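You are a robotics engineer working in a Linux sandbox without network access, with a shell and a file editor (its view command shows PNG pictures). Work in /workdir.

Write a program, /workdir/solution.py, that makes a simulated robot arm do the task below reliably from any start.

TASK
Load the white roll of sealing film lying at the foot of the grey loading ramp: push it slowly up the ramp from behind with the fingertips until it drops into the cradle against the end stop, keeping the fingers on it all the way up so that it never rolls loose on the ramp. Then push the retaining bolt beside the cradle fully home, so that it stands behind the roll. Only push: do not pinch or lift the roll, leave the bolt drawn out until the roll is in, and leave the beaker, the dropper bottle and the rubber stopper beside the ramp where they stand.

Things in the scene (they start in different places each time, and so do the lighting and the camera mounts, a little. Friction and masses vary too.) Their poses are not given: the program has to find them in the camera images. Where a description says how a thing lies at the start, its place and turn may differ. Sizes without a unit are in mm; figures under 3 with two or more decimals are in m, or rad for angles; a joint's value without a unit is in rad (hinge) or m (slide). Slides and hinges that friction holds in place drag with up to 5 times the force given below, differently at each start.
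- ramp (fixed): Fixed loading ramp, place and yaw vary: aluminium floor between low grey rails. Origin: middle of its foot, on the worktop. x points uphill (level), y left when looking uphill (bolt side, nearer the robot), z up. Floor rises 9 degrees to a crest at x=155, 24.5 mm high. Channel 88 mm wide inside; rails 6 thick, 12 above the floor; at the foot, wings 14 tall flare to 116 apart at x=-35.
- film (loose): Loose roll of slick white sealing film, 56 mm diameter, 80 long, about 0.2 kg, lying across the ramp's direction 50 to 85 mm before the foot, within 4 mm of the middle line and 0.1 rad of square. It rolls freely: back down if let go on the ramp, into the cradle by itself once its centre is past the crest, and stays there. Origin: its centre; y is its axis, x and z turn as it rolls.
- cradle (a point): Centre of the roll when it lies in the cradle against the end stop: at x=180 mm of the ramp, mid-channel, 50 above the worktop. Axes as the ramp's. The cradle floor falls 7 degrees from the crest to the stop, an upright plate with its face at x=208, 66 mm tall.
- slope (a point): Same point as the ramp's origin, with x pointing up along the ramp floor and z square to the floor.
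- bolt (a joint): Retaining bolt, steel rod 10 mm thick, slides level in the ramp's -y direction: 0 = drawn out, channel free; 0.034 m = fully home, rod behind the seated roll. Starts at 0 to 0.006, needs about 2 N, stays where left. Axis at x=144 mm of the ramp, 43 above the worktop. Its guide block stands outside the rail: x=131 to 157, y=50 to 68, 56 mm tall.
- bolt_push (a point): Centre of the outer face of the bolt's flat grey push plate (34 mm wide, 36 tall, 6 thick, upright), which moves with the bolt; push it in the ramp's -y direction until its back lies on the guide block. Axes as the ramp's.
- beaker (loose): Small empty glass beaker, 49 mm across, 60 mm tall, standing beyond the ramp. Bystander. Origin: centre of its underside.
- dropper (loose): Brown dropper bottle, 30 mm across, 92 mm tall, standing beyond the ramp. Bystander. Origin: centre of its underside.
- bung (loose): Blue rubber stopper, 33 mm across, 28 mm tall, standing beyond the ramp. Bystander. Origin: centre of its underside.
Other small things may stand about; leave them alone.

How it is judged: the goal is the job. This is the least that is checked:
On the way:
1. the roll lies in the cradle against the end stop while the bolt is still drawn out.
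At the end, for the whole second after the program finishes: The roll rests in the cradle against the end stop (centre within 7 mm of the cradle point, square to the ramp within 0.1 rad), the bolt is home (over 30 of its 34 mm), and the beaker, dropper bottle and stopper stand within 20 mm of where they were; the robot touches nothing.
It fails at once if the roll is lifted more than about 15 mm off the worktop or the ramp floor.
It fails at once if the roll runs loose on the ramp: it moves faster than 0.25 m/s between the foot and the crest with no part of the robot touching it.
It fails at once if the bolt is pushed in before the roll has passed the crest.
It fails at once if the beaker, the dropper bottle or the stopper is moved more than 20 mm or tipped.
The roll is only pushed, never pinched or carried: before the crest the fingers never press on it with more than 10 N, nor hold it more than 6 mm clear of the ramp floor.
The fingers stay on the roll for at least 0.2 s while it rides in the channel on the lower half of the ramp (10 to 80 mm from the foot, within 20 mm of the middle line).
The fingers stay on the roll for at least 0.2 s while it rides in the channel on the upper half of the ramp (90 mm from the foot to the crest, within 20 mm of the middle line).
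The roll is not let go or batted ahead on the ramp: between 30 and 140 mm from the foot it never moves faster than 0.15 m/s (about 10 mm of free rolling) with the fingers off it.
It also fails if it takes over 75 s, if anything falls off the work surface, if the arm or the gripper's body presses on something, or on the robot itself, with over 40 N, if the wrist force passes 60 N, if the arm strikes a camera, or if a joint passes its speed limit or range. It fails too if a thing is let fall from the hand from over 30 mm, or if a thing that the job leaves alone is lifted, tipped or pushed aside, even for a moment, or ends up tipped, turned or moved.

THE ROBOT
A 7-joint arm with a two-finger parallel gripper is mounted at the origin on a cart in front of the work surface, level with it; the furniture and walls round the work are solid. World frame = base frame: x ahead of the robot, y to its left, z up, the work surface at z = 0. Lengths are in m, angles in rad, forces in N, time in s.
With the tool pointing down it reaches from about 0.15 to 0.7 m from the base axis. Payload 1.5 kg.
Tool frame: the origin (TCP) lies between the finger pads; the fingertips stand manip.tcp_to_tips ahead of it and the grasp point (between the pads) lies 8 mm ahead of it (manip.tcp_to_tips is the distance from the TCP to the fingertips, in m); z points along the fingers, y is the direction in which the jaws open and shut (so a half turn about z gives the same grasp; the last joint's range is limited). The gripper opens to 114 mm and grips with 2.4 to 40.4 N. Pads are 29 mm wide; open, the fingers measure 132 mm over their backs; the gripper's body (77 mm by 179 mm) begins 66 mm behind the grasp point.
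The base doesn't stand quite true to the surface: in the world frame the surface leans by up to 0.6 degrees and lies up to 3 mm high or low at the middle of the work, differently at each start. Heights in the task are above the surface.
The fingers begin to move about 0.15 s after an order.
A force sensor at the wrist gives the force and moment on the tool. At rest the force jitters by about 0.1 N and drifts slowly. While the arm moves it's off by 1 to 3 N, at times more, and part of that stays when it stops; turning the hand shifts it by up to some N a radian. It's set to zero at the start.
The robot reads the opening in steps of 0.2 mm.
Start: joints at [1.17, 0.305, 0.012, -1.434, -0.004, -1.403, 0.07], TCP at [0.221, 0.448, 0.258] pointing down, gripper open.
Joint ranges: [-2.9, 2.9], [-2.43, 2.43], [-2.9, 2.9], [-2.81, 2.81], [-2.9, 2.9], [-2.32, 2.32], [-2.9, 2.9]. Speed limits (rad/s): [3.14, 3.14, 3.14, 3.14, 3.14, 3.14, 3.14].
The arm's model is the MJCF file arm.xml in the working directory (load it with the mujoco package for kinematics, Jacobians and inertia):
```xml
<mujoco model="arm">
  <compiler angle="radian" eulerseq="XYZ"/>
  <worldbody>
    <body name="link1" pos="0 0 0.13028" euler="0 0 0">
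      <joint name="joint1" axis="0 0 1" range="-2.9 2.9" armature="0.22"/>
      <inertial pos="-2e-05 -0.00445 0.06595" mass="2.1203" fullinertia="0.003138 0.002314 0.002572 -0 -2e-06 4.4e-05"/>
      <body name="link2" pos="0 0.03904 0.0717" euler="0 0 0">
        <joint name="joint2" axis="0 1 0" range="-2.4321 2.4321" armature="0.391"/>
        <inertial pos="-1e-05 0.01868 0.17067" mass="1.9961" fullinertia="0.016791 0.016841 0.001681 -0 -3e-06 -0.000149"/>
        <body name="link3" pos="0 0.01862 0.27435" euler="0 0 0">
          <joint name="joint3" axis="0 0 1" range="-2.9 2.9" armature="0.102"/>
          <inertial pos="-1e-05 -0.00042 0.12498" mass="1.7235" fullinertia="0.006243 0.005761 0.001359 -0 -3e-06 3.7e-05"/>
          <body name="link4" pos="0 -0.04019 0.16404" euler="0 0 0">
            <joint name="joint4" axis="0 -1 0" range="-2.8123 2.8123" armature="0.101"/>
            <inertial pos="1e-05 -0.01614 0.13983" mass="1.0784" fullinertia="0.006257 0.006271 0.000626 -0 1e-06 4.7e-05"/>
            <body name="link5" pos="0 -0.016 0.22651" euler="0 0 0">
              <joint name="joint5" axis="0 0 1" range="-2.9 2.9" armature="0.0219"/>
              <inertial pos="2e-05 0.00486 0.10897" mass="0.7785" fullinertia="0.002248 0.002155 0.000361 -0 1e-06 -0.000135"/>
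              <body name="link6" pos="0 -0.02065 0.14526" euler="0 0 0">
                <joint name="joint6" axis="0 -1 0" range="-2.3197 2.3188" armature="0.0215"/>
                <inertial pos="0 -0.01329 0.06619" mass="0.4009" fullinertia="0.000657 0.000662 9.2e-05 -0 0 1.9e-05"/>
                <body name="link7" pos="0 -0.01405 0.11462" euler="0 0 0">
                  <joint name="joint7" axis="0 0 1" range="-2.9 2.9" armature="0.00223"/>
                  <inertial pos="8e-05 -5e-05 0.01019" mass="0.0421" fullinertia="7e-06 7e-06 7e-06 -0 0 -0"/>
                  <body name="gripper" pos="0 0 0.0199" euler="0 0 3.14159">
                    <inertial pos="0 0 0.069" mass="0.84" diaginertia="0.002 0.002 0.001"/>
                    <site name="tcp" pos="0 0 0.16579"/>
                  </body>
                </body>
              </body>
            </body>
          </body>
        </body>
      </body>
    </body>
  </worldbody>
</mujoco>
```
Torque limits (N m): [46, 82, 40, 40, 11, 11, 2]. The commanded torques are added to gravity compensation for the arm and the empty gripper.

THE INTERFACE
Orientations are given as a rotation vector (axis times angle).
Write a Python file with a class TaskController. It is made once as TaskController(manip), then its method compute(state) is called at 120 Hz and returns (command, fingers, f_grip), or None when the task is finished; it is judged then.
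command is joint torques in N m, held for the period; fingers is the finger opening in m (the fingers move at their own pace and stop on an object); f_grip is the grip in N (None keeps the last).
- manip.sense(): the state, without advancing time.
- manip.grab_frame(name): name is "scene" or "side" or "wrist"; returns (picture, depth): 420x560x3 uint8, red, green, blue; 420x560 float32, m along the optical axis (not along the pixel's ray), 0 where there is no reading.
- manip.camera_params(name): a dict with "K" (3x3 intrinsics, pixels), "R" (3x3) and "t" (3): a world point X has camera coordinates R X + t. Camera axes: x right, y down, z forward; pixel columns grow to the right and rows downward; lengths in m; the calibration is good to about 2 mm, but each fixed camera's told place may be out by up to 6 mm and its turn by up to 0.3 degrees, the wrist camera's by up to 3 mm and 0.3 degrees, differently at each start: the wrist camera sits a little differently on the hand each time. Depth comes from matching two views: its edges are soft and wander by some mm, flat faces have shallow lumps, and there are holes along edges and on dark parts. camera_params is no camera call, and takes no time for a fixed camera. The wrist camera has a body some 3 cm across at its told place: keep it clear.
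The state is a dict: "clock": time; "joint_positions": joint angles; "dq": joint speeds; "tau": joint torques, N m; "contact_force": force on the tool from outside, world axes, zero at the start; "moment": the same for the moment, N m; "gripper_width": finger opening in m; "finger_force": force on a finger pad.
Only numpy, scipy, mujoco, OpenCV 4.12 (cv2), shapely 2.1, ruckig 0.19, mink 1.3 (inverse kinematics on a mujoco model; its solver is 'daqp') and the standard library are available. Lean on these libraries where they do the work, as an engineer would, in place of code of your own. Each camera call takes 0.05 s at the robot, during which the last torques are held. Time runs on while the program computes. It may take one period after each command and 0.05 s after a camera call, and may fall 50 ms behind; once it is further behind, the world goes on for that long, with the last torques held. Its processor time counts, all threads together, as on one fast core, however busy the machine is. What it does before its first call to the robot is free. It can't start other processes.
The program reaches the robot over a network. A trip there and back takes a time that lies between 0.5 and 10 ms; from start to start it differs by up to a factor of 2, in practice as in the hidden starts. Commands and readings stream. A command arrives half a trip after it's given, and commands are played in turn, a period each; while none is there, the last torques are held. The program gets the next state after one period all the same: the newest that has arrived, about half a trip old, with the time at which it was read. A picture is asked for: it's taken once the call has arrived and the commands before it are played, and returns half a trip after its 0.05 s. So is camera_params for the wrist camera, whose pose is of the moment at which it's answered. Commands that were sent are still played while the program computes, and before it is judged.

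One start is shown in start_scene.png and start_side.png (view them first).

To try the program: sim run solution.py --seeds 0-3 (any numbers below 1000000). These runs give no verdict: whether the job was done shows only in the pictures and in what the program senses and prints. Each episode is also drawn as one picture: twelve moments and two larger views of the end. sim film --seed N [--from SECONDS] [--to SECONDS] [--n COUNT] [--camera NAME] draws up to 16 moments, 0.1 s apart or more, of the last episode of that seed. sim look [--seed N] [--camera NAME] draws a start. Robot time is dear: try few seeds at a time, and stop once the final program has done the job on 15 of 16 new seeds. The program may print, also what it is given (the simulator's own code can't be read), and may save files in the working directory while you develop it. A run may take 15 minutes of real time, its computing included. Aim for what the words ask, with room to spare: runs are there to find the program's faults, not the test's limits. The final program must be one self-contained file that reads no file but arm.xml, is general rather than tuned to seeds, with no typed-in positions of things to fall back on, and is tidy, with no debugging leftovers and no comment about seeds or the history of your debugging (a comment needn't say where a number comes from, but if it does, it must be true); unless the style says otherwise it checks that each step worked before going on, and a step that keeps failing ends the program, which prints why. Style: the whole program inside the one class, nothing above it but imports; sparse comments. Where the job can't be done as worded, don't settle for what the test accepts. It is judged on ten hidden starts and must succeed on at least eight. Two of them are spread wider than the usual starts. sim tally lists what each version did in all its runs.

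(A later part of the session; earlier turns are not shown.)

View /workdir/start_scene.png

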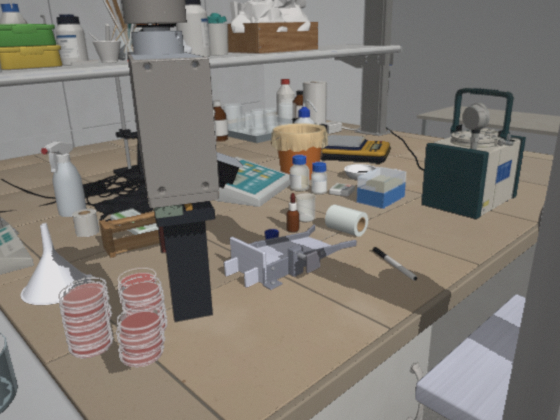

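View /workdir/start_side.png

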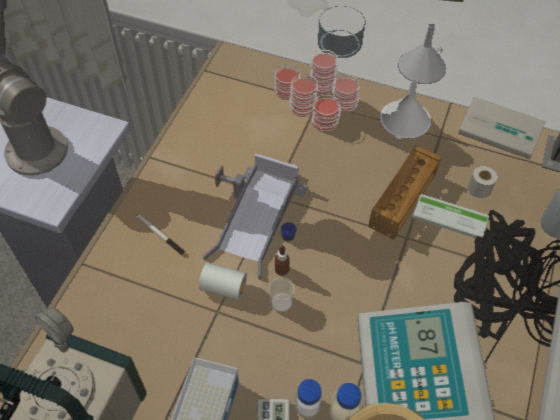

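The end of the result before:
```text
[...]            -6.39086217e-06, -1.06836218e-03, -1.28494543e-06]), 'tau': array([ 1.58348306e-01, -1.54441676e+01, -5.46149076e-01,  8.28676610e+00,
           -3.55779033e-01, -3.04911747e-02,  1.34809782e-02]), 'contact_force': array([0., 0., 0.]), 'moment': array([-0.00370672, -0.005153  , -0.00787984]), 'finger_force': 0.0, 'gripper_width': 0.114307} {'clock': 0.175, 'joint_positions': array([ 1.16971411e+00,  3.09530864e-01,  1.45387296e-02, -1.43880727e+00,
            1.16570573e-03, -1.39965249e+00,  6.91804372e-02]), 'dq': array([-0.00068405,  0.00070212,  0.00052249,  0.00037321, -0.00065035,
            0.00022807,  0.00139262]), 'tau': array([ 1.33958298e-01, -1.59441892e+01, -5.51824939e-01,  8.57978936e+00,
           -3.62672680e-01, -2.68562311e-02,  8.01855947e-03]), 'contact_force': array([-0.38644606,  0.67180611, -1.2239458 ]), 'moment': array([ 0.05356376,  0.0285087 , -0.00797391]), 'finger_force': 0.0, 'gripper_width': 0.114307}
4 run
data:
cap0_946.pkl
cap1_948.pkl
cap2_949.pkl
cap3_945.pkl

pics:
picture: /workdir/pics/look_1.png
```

```bash
cd /workdir; cat > dev/v.py <<'E'
import pickle,glob,cv2,numpy as np
fs=sorted(glob.glob('data/cap*.pkl'))
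rows=[]
for f in fs:
    d=pickle.load(open(f,'rb'))
    rows.append(np.hstack([d[n][0][0] for n in ('scene','side','wrist')]))
    for n in ('scene','side','wrist'):
        c=d[n][1]; print(n,-c['R'].T@c['t'])
cv2.imwrite('pics/a.png',np.vstack(rows)[:,:,::-1])
# height maps
out=[]
for f in fs[:2]:
  d=pickle.load(open(f,'rb'));r=[]
  for n in ('scene','side'):
    (im,dp),c=d[n]
    v,u=np.mgrid[:420,:560]
    X=np.stack([(u-c['K'][0,2])/c['K'][0,0]*dp,(v-c['K'][1,2])/c['K'][1,1]*dp,dp],-1)
    W=(X-c['t'])@c['R']
    h=cv2.applyColorMap(np.clip((W[...,2]+.01)/.09*255,0,255).astype(np.uint8),cv2.COLORMAP_TURBO);h[dp==0]=0
    r.append(cv2.resize(h,None,fx=1.5,fy=1.5,interpolation=0))
  out.append(np.hstack(r))
cv2.imwrite('pics/b.png',np.vstack(out))
E
python dev/v.py
```

View /workdir/pics/a.png

View /workdir/pics/b.png

```text
scene [-0.1064681   0.64934028  0.44345906]
side [ 0.80771336 -0.71974404  1.17228692]
wrist [0.23757568 0.52939676 0.39800303]
scene [-0.10684903  0.63678599  0.44450361]
side [ 0.81994679 -0.72030656  1.15831873]
wrist [0.23689958 0.52959721 0.39783285]
scene [-0.08708494  0.6578766   0.44580465]
side [ 0.84711926 -0.7082089   1.18089345]
wrist [0.23686181 0.52957199 0.39790879]
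scene [-0.11237867  0.63584273  0.44937026]
side [ 0.84033877 -0.72206413  1.17285425]
wrist [0.23752912 0.52932429 0.39782986]
```

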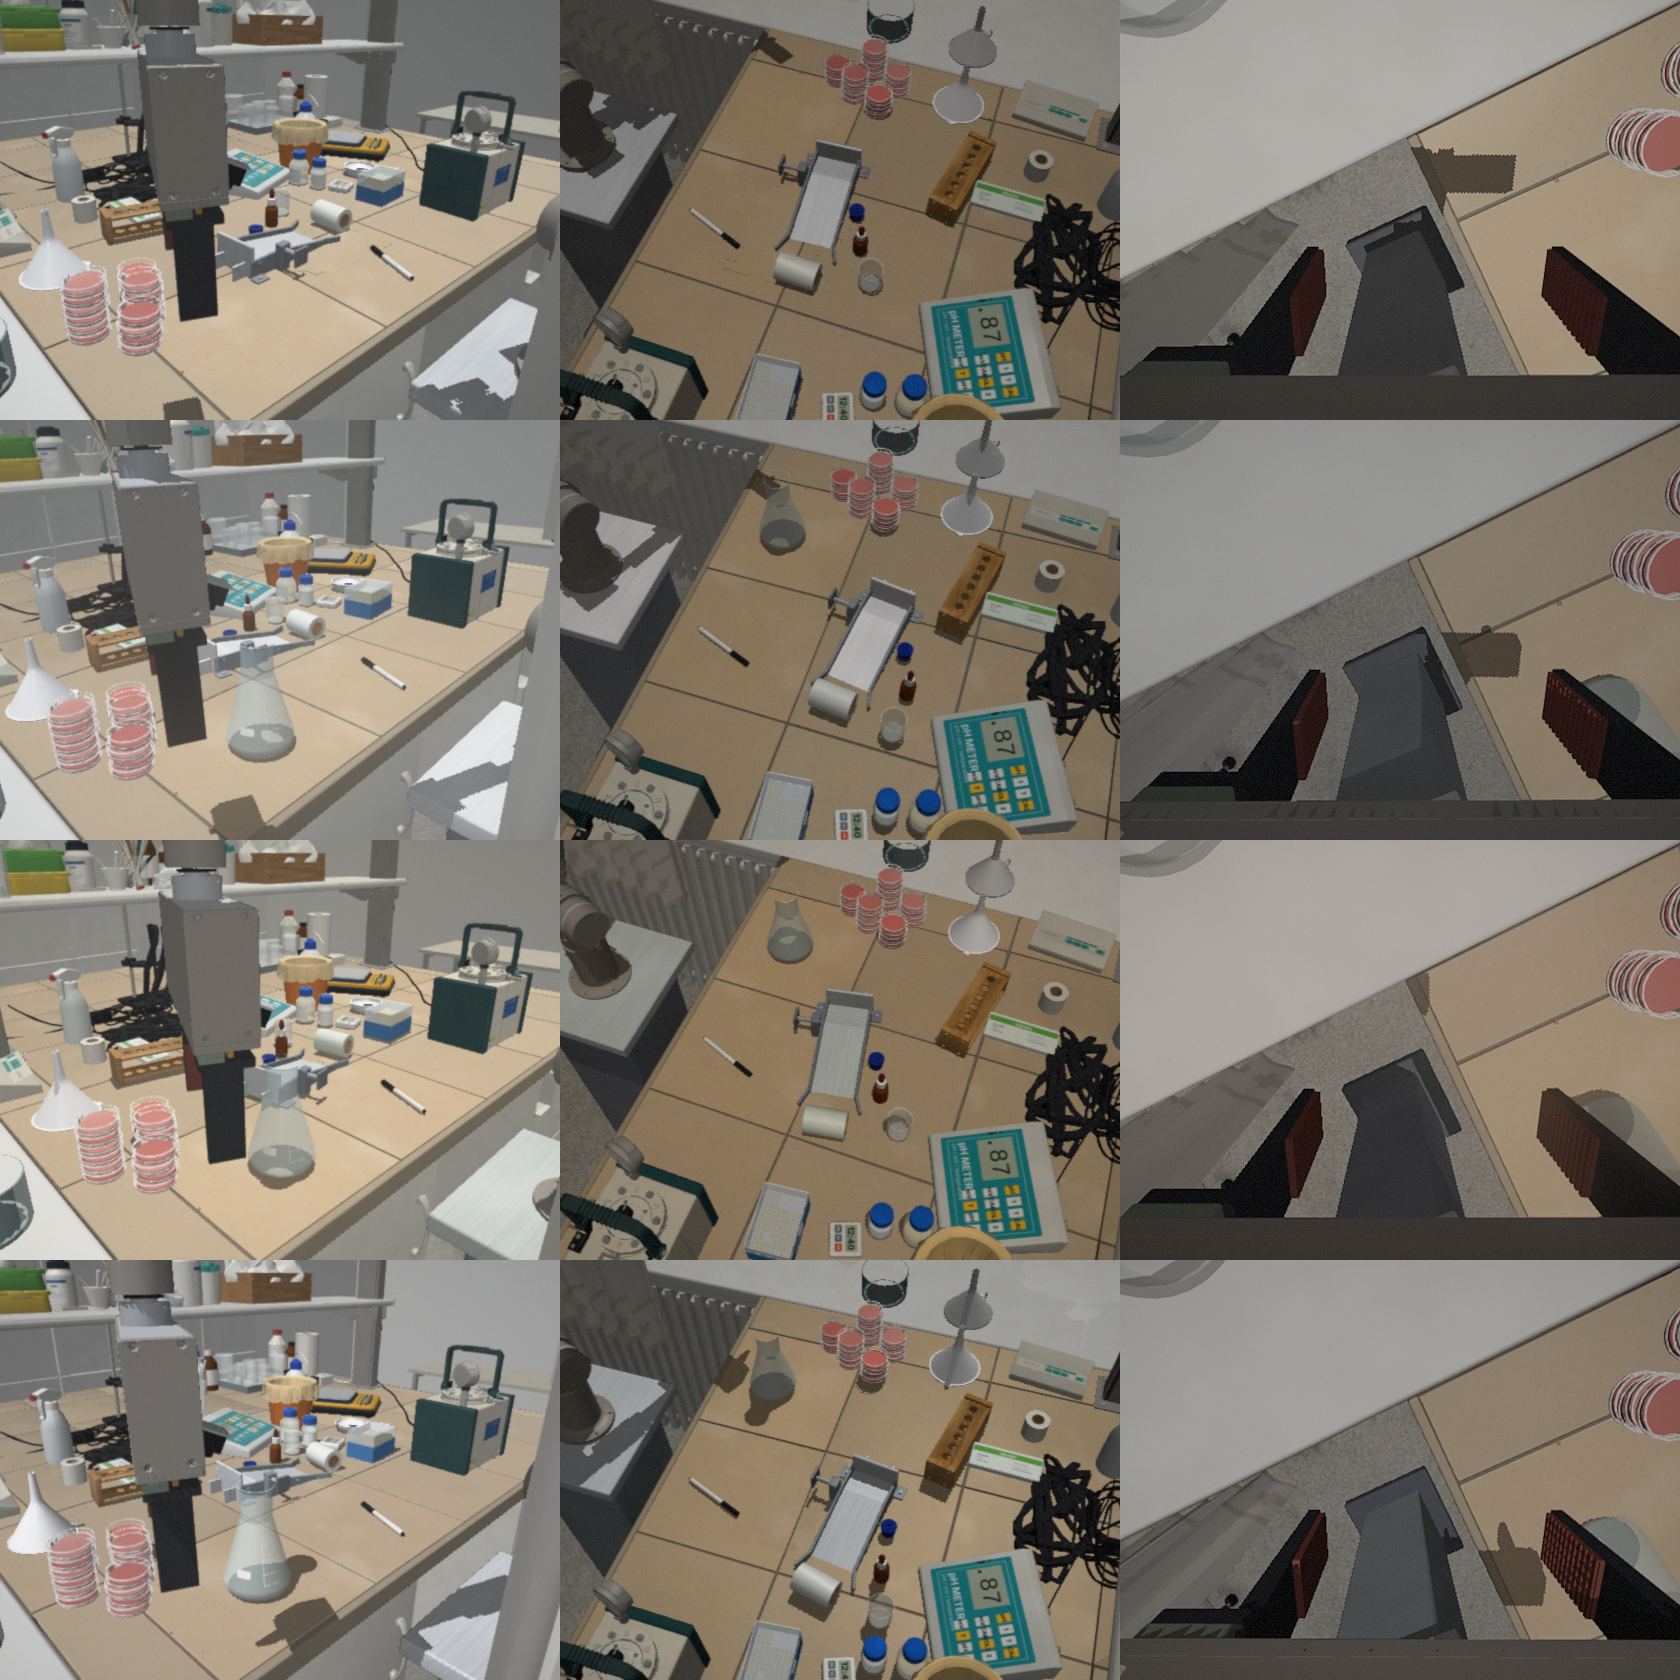

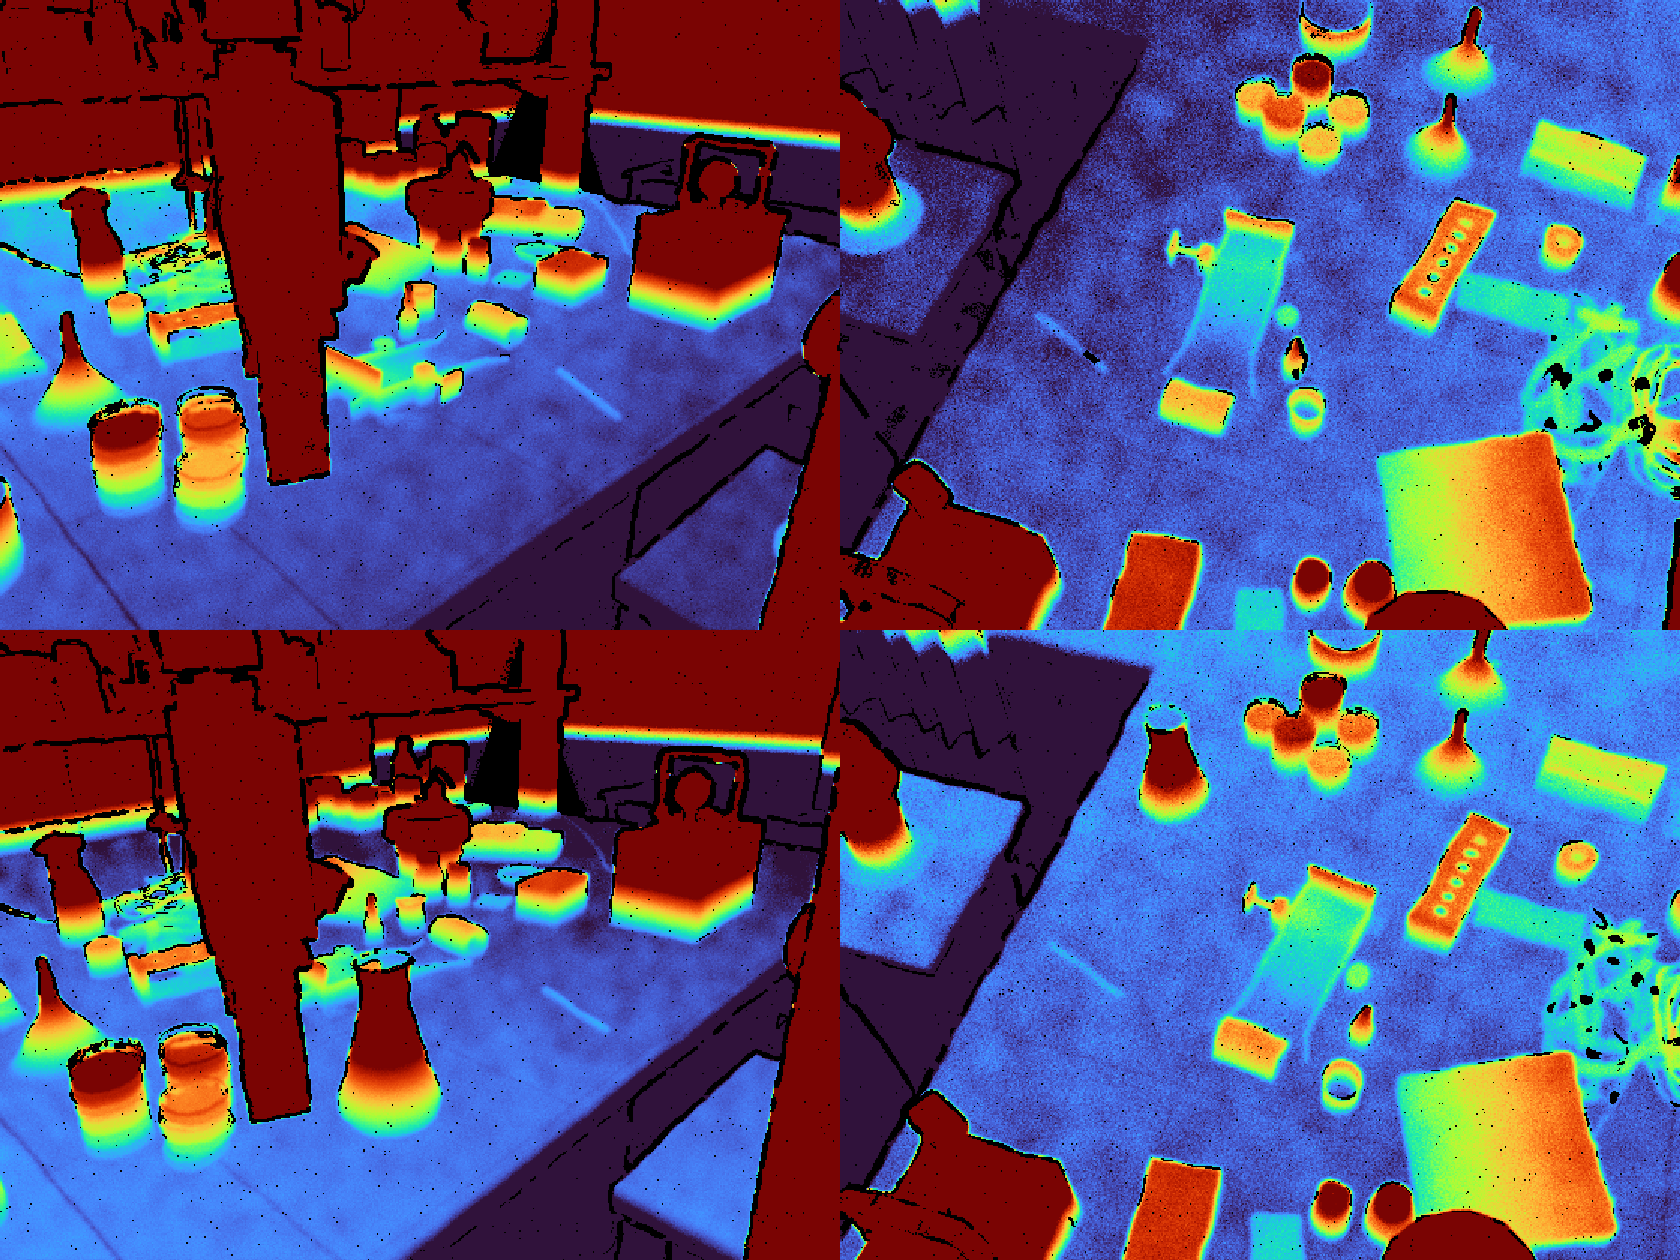

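```bash
cd /workdir; cat > dev/v2.py <<'E'
import pickle,glob,cv2,numpy as np, mujoco
from scipy.spatial.transform import Rotation as Ro
fs=sorted(glob.glob('data/cap*.pkl'))
out=[]
m=mujoco.MjModel.from_xml_path('arm.xml');dd=mujoco.MjData(m)
for f in fs:
    d=pickle.load(open(f,'rb'))
    (im,dp),c=d['side']
    v,u=np.mgrid[:420,:560]
    X=np.stack([(u-c['K'][0,2])/c['K'][0,0]*dp,(v-c['K'][1,2])/c['K'][1,1]*dp,dp],-1)
    W=((X-c['t'])@c['R'])[dp>0];col=im[dp>0]
    o=np.argsort(W[:,2]);W=W[o];col=col[o]
    img=np.zeros((400,400,3),np.uint8)
    i=((0.5-W[:,1])/.0025).astype(int);j=((W[:,0])/.0025).astype(int);k=(i>=0)&(i<400)&(j>=0)&(j<400)
    img[i[k],j[k]]=col[k][:,::-1]
    img=cv2.resize(img,None,fx=2,fy=2,interpolation=0)
    for a in range(0,800,80): cv2.line(img,(a,0),(a,800),(0,255,0),1);cv2.line(img,(0,a),(800,a),(0,255,0),1)
    out.append(img)
    dd.qpos[:]=d['state']['joint_positions'];mujoco.mj_forward(m,dd)
    Rt=dd.site_xmat[0].reshape(3,3);p=dd.site_xpos[0];c=d['wrist'][1]
    print(p,Rt.round(3),'\ncam in tool',Rt.T@(-c['R'].T@c['t']-p),(Rt.T@c['R'].T).round(3))
cv2.imwrite('pics/a.png',np.vstack([np.hstack(out[:2]),np.hstack(out[2:])]))
(im,dp),c=d['wrist']
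X=np.stack([(u-c['K'][0,2])/c['K'][0,0]*dp,(v-c['K'][1,2])/c['K'][1,1]*dp,dp],-1)
T=((X-c['t'])@c['R']-p)@Rt
k=(dp>0)&(dp<.25)
P=T[k]
for z in np.arange(-.08,.03,.005):
  for s in (1,-1):
    q=P[(abs(P[:,2]-z)<.0025)&(P[:,1]*s>0)]
    if len(q)>5: print(round(z,3),len(q),np.percentile(q[:,0],[2,98]).round(4),np.percentile(q[:,1],[2,98]).round(4))
E
python dev/v2.py
```

View /workdir/pics/a.png

```text
[0.21809053 0.44906345 0.25339544] [[ 0.439  0.898 -0.007]
 [ 0.898 -0.439 -0.004]
 [-0.007 -0.005 -1.   ]] 
cam in tool [ 0.07970258 -0.0184416  -0.14509263] [[-0.002 -0.959 -0.282]
 [ 1.    -0.002 -0.002]
 [ 0.001 -0.282  0.959]]
[0.21853834 0.44885276 0.25337849] [[ 0.44   0.898 -0.007]
 [ 0.898 -0.44  -0.005]
 [-0.007 -0.004 -1.   ]] 
cam in tool [ 0.07954145 -0.01964836 -0.14495159] [[ 0.    -0.959 -0.283]
 [ 1.     0.001 -0.002]
 [ 0.002 -0.283  0.959]]
[0.21863146 0.44898292 0.25341647] [[ 0.439  0.898 -0.007]
 [ 0.898 -0.439 -0.004]
 [-0.007 -0.004 -1.   ]] 
cam in tool [ 0.07945506 -0.01962462 -0.14493703] [[ 0.    -0.959 -0.283]
 [ 1.     0.001 -0.002]
 [ 0.002 -0.283  0.959]]
[0.2179105  0.44944636 0.25333759] [[ 0.439  0.898 -0.007]
 [ 0.898 -0.439 -0.004]
 [-0.006 -0.004 -1.   ]] 
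cam in tool [ 0.07945146 -0.01808801 -0.14492646] [[-0.002 -0.959 -0.284]
 [ 1.    -0.001 -0.002]
 [ 0.002 -0.284  0.959]]
-0.08 2628 [0.0175 0.0194] [0.001  0.0459]
-0.08 4625 [0.0177 0.0197] [-0.0808 -0.0017]
-0.075 95 [0.0132 0.0173] [0.0036 0.0521]
-0.075 852 [0.0142 0.0176] [-0.0837 -0.0122]
-0.07 87 [0.0086 0.0129] [0.0017 0.0564]
-0.07 1463 [0.0103 0.0167] [-0.0837 -0.0288]
-0.065 232 [0.0049 0.0127] [0.0042 0.0614]
-0.065 834 [0.0058 0.0164] [-0.0844 -0.0285]
-0.06 463 [0.0007 0.0116] [0.0467 0.0647]
-0.06 345 [0.0008 0.0131] [-0.0895 -0.0174]
-0.055 593 [-0.0028  0.0115] [0.0584 0.0666]
-0.055 481 [-0.0033  0.0118] [-0.0844 -0.0515]
-0.05 711 [-0.0068  0.0113] [0.0593 0.0665]
-0.05 504 [-0.0075  0.0118] [-0.0678 -0.0577]
-0.045 699 [-0.0111  0.0112] [0.0591 0.0674]
-0.045 519 [-0.0121  0.0119] [-0.066  -0.0575]
-0.04 683 [-0.015   0.0114] [0.0595 0.0669]
-0.04 446 [-0.0146  0.0118] [-0.0665 -0.0583]
-0.035 510 [-0.0161  0.0114] [0.0597 0.0694]
-0.035 423 [-0.0142  0.0119] [-0.0674 -0.0584]
-0.03 962 [-0.0159  0.0112] [0.057  0.0654]
-0.03 846 [-0.0149  0.0117] [-0.0646 -0.0554]
-0.025 532 [-0.0178  0.0112] [0.0569 0.0681]
-0.025 318 [-0.0156  0.0117] [-0.0667 -0.0552]
-0.02 510 [-0.0199  0.011 ] [0.0569 0.0723]
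-0.02 309 [-0.0158  0.0116] [-0.0645 -0.0554]
-0.015 497 [-0.016  0.011] [0.057  0.0706]
-0.015 257 [-0.0179  0.0117] [-0.0669 -0.0556]
-0.01 407 [-0.0176  0.011 ] [0.0571 0.0691]
-0.01 256 [-0.0256  0.0116] [-0.0657 -0.0556]
-0.005 348 [-0.0231  0.0109] [0.057  0.0775]
-0.005 245 [-0.0254  0.0116] [-0.0711 -0.0555]
0.0 326 [-0.0167  0.0108] [0.0571 0.0709]
0.0 214 [-0.0164  0.0117] [-0.0651 -0.0554]
0.005 365 [-0.0205  0.011 ] [0.0569 0.0718]
0.005 154 [-0.0195  0.0117] [-0.0675 -0.0553]
0.01 319 [-0.0199  0.0109] [0.0569 0.0714]
0.01 165 [-0.0415  0.0117] [-0.0733 -0.0554]
0.015 199 [-0.0161  0.0112] [0.057  0.0727]
0.015 105 [-0.0394  0.0116] [-0.0821 -0.0555]
0.02 39 [-0.0479  0.0103] [0.0583 0.0987]
0.02 16 [-0.047   0.0097] [-0.0987 -0.0564]
0.025 21 [-0.0509  0.0073] [0.0606 0.0845]
0.025 10 [-0.0699  0.0077] [-0.0674 -0.0514]
```

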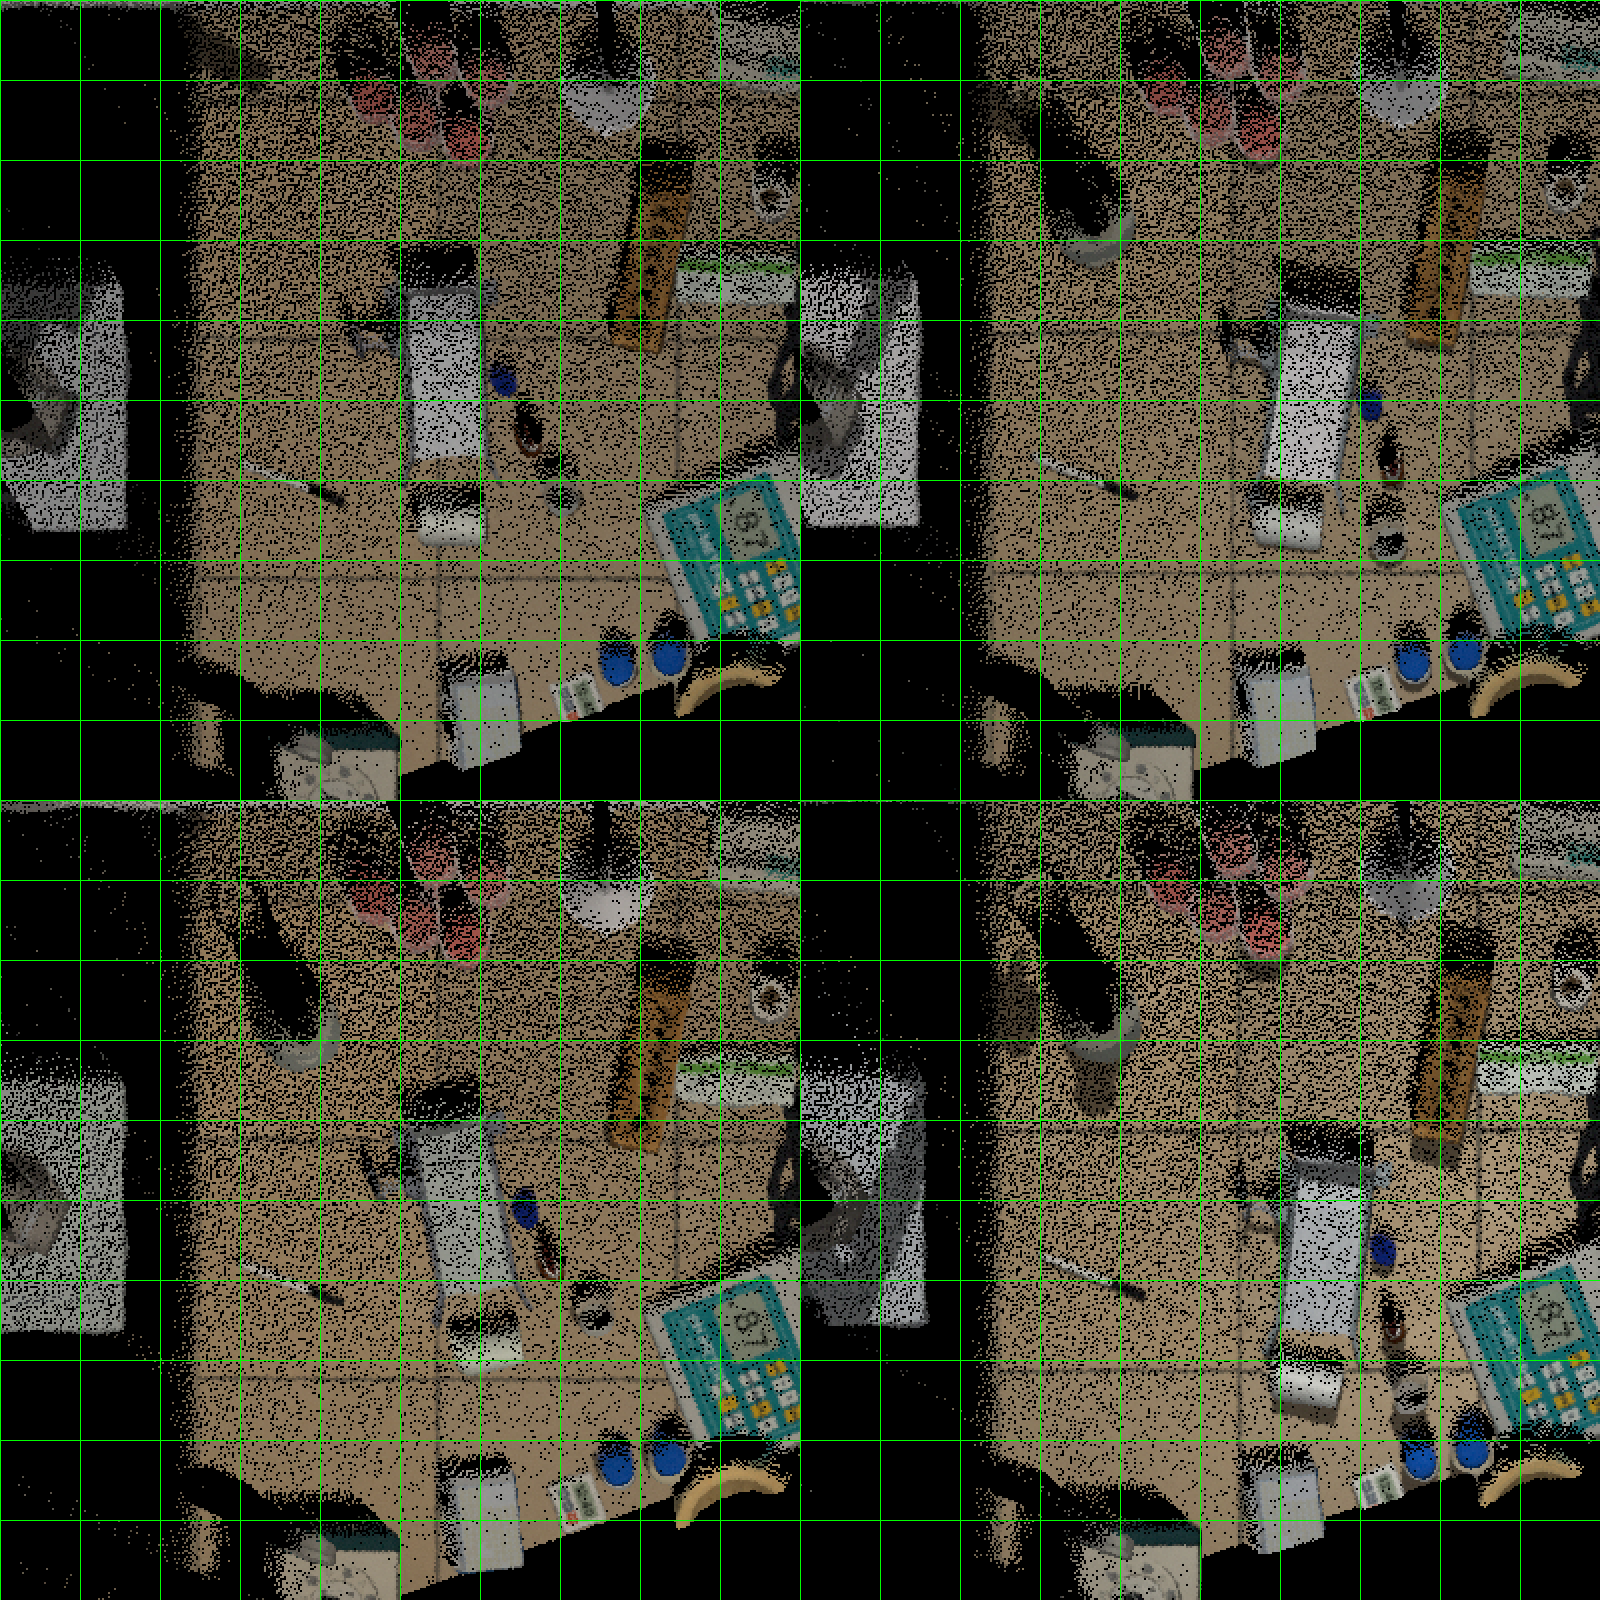

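```bash
cd /workdir; for s in 10 11 12 13 14 15 16 17 18 19 20 21; do sim look --seed $s --camera side >/dev/null; done; ls pics; python - <<'E'
import cv2,numpy as np
ims=[cv2.resize(cv2.imread(f'/workdir/pics/look_{s}.png'),(560,420)) for s in range(10,22)]
print(cv2.imread('/workdir/pics/look_10.png').shape)
cv2.imwrite('/workdir/pics/a.png',np.vstack([np.hstack(ims[i:i+3]) for i in range(0,12,3)]))
E
```

View /workdir/pics/a.png

```text
a.png
b.png
look_1.png
look_10.png
look_11.png
look_12.png
look_13.png
look_2.png
look_3.png
look_4.png
look_5.png
look_6.png
look_7.png
look_8.png
look_9.png
[ WARN:0@0.067] global loadsave.cpp:275 findDecoder imread_('/workdir/pics/look_14.png'): can't open/read file: check file path/integrity
Traceback (most recent call last):
  File "<stdin>", line 2, in <module>
cv2.error: OpenCV(4.12.0) /io/opencv/modules/imgproc/src/resize.cpp:4208: error: (-215:Assertion failed) !ssize.empty() in function 'resize'
```

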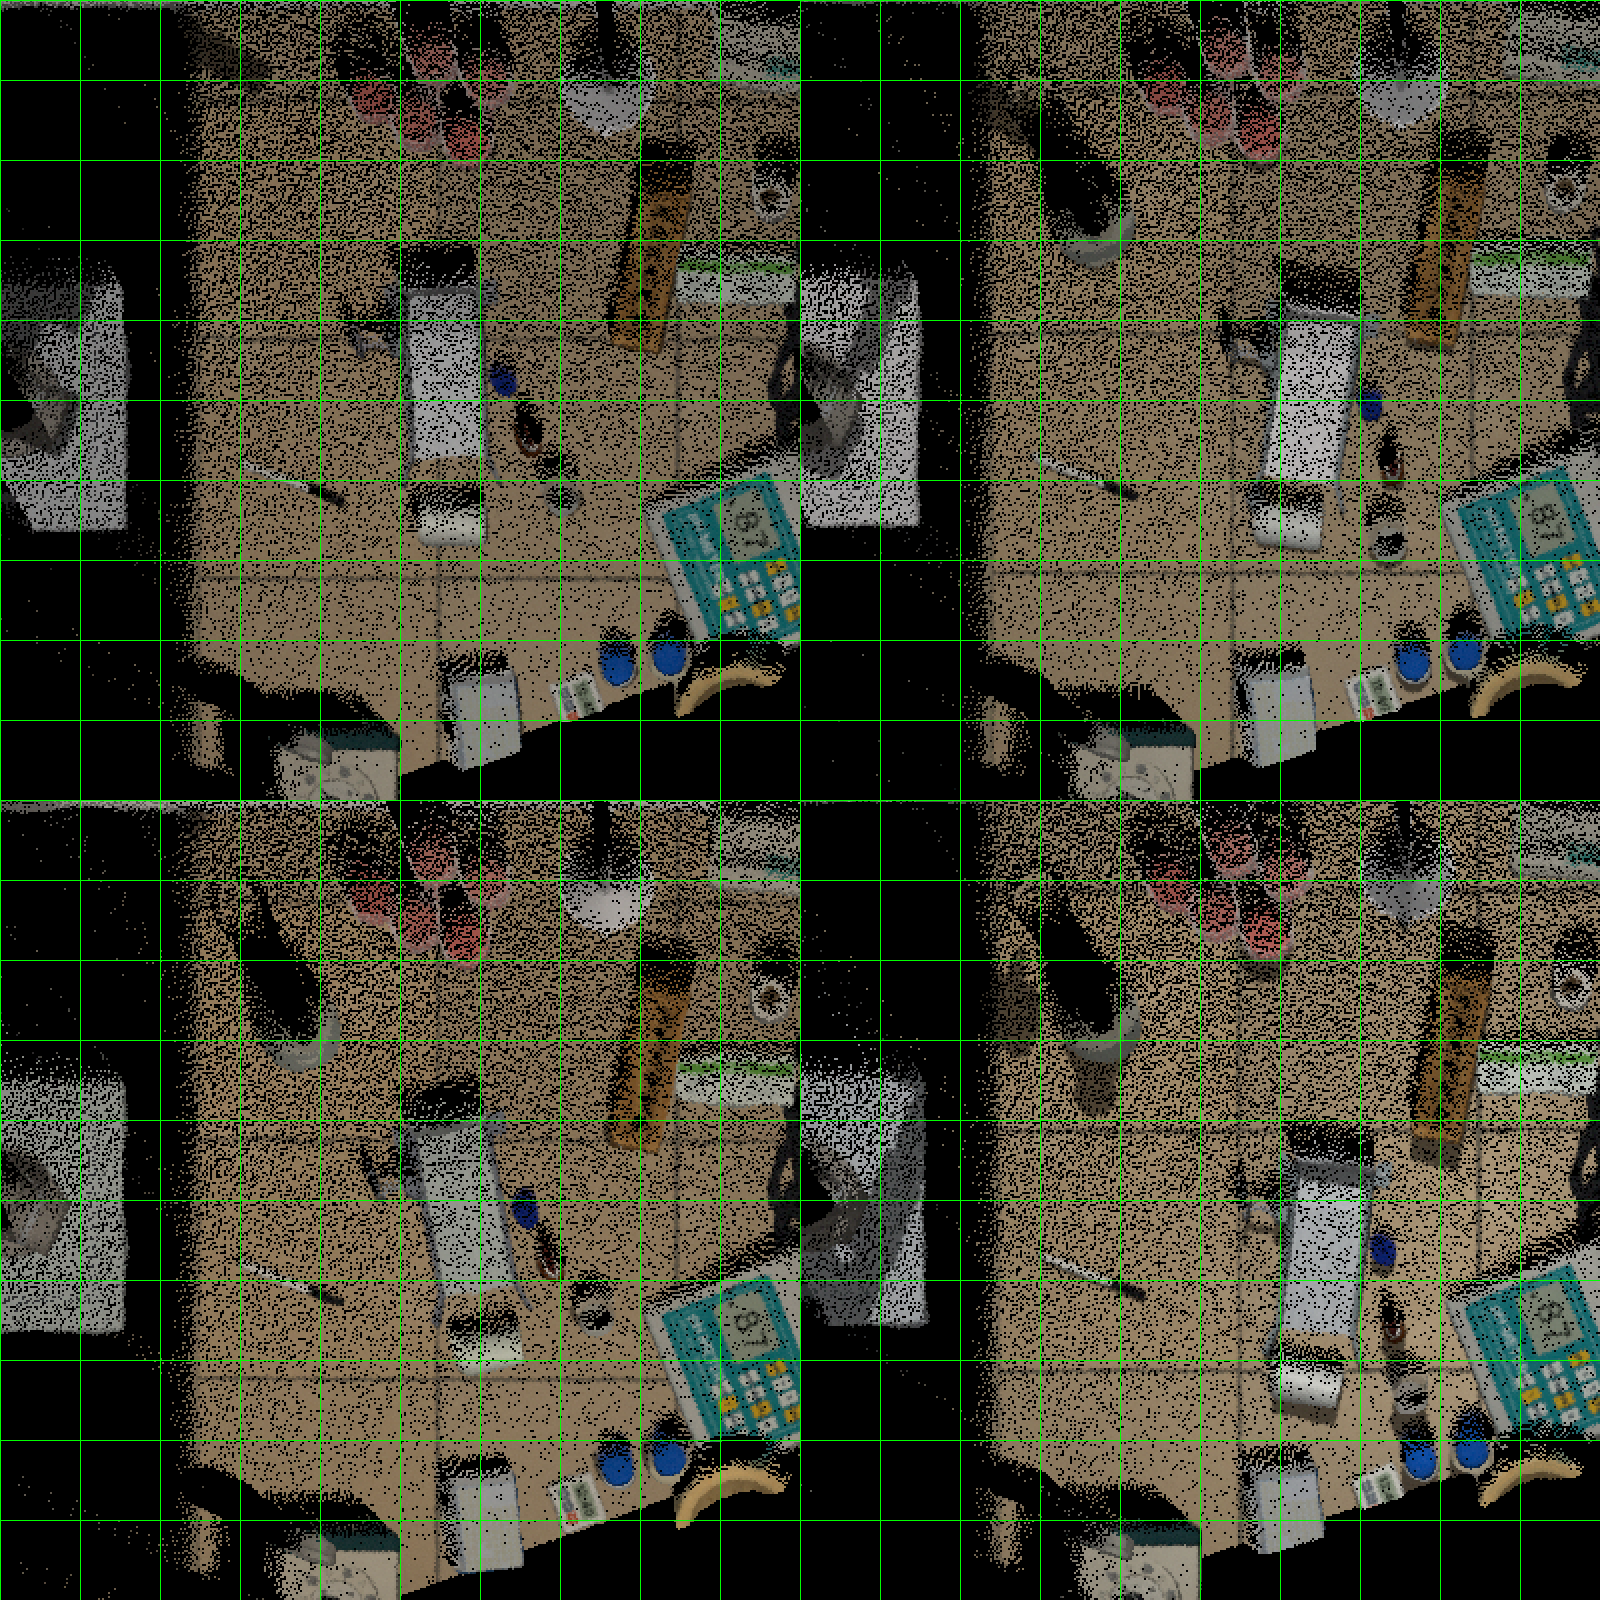

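```bash
cd /workdir; python - <<'E'
import cv2,numpy as np
ims=[cv2.resize(cv2.imread(f'/workdir/pics/look_{s}.png'),(560,420)) for s in range(2,14)]
cv2.imwrite('/workdir/pics/a.png',np.vstack([np.hstack(ims[i:i+3]) for i in range(0,12,3)]))
E
```

View /workdir/pics/a.png

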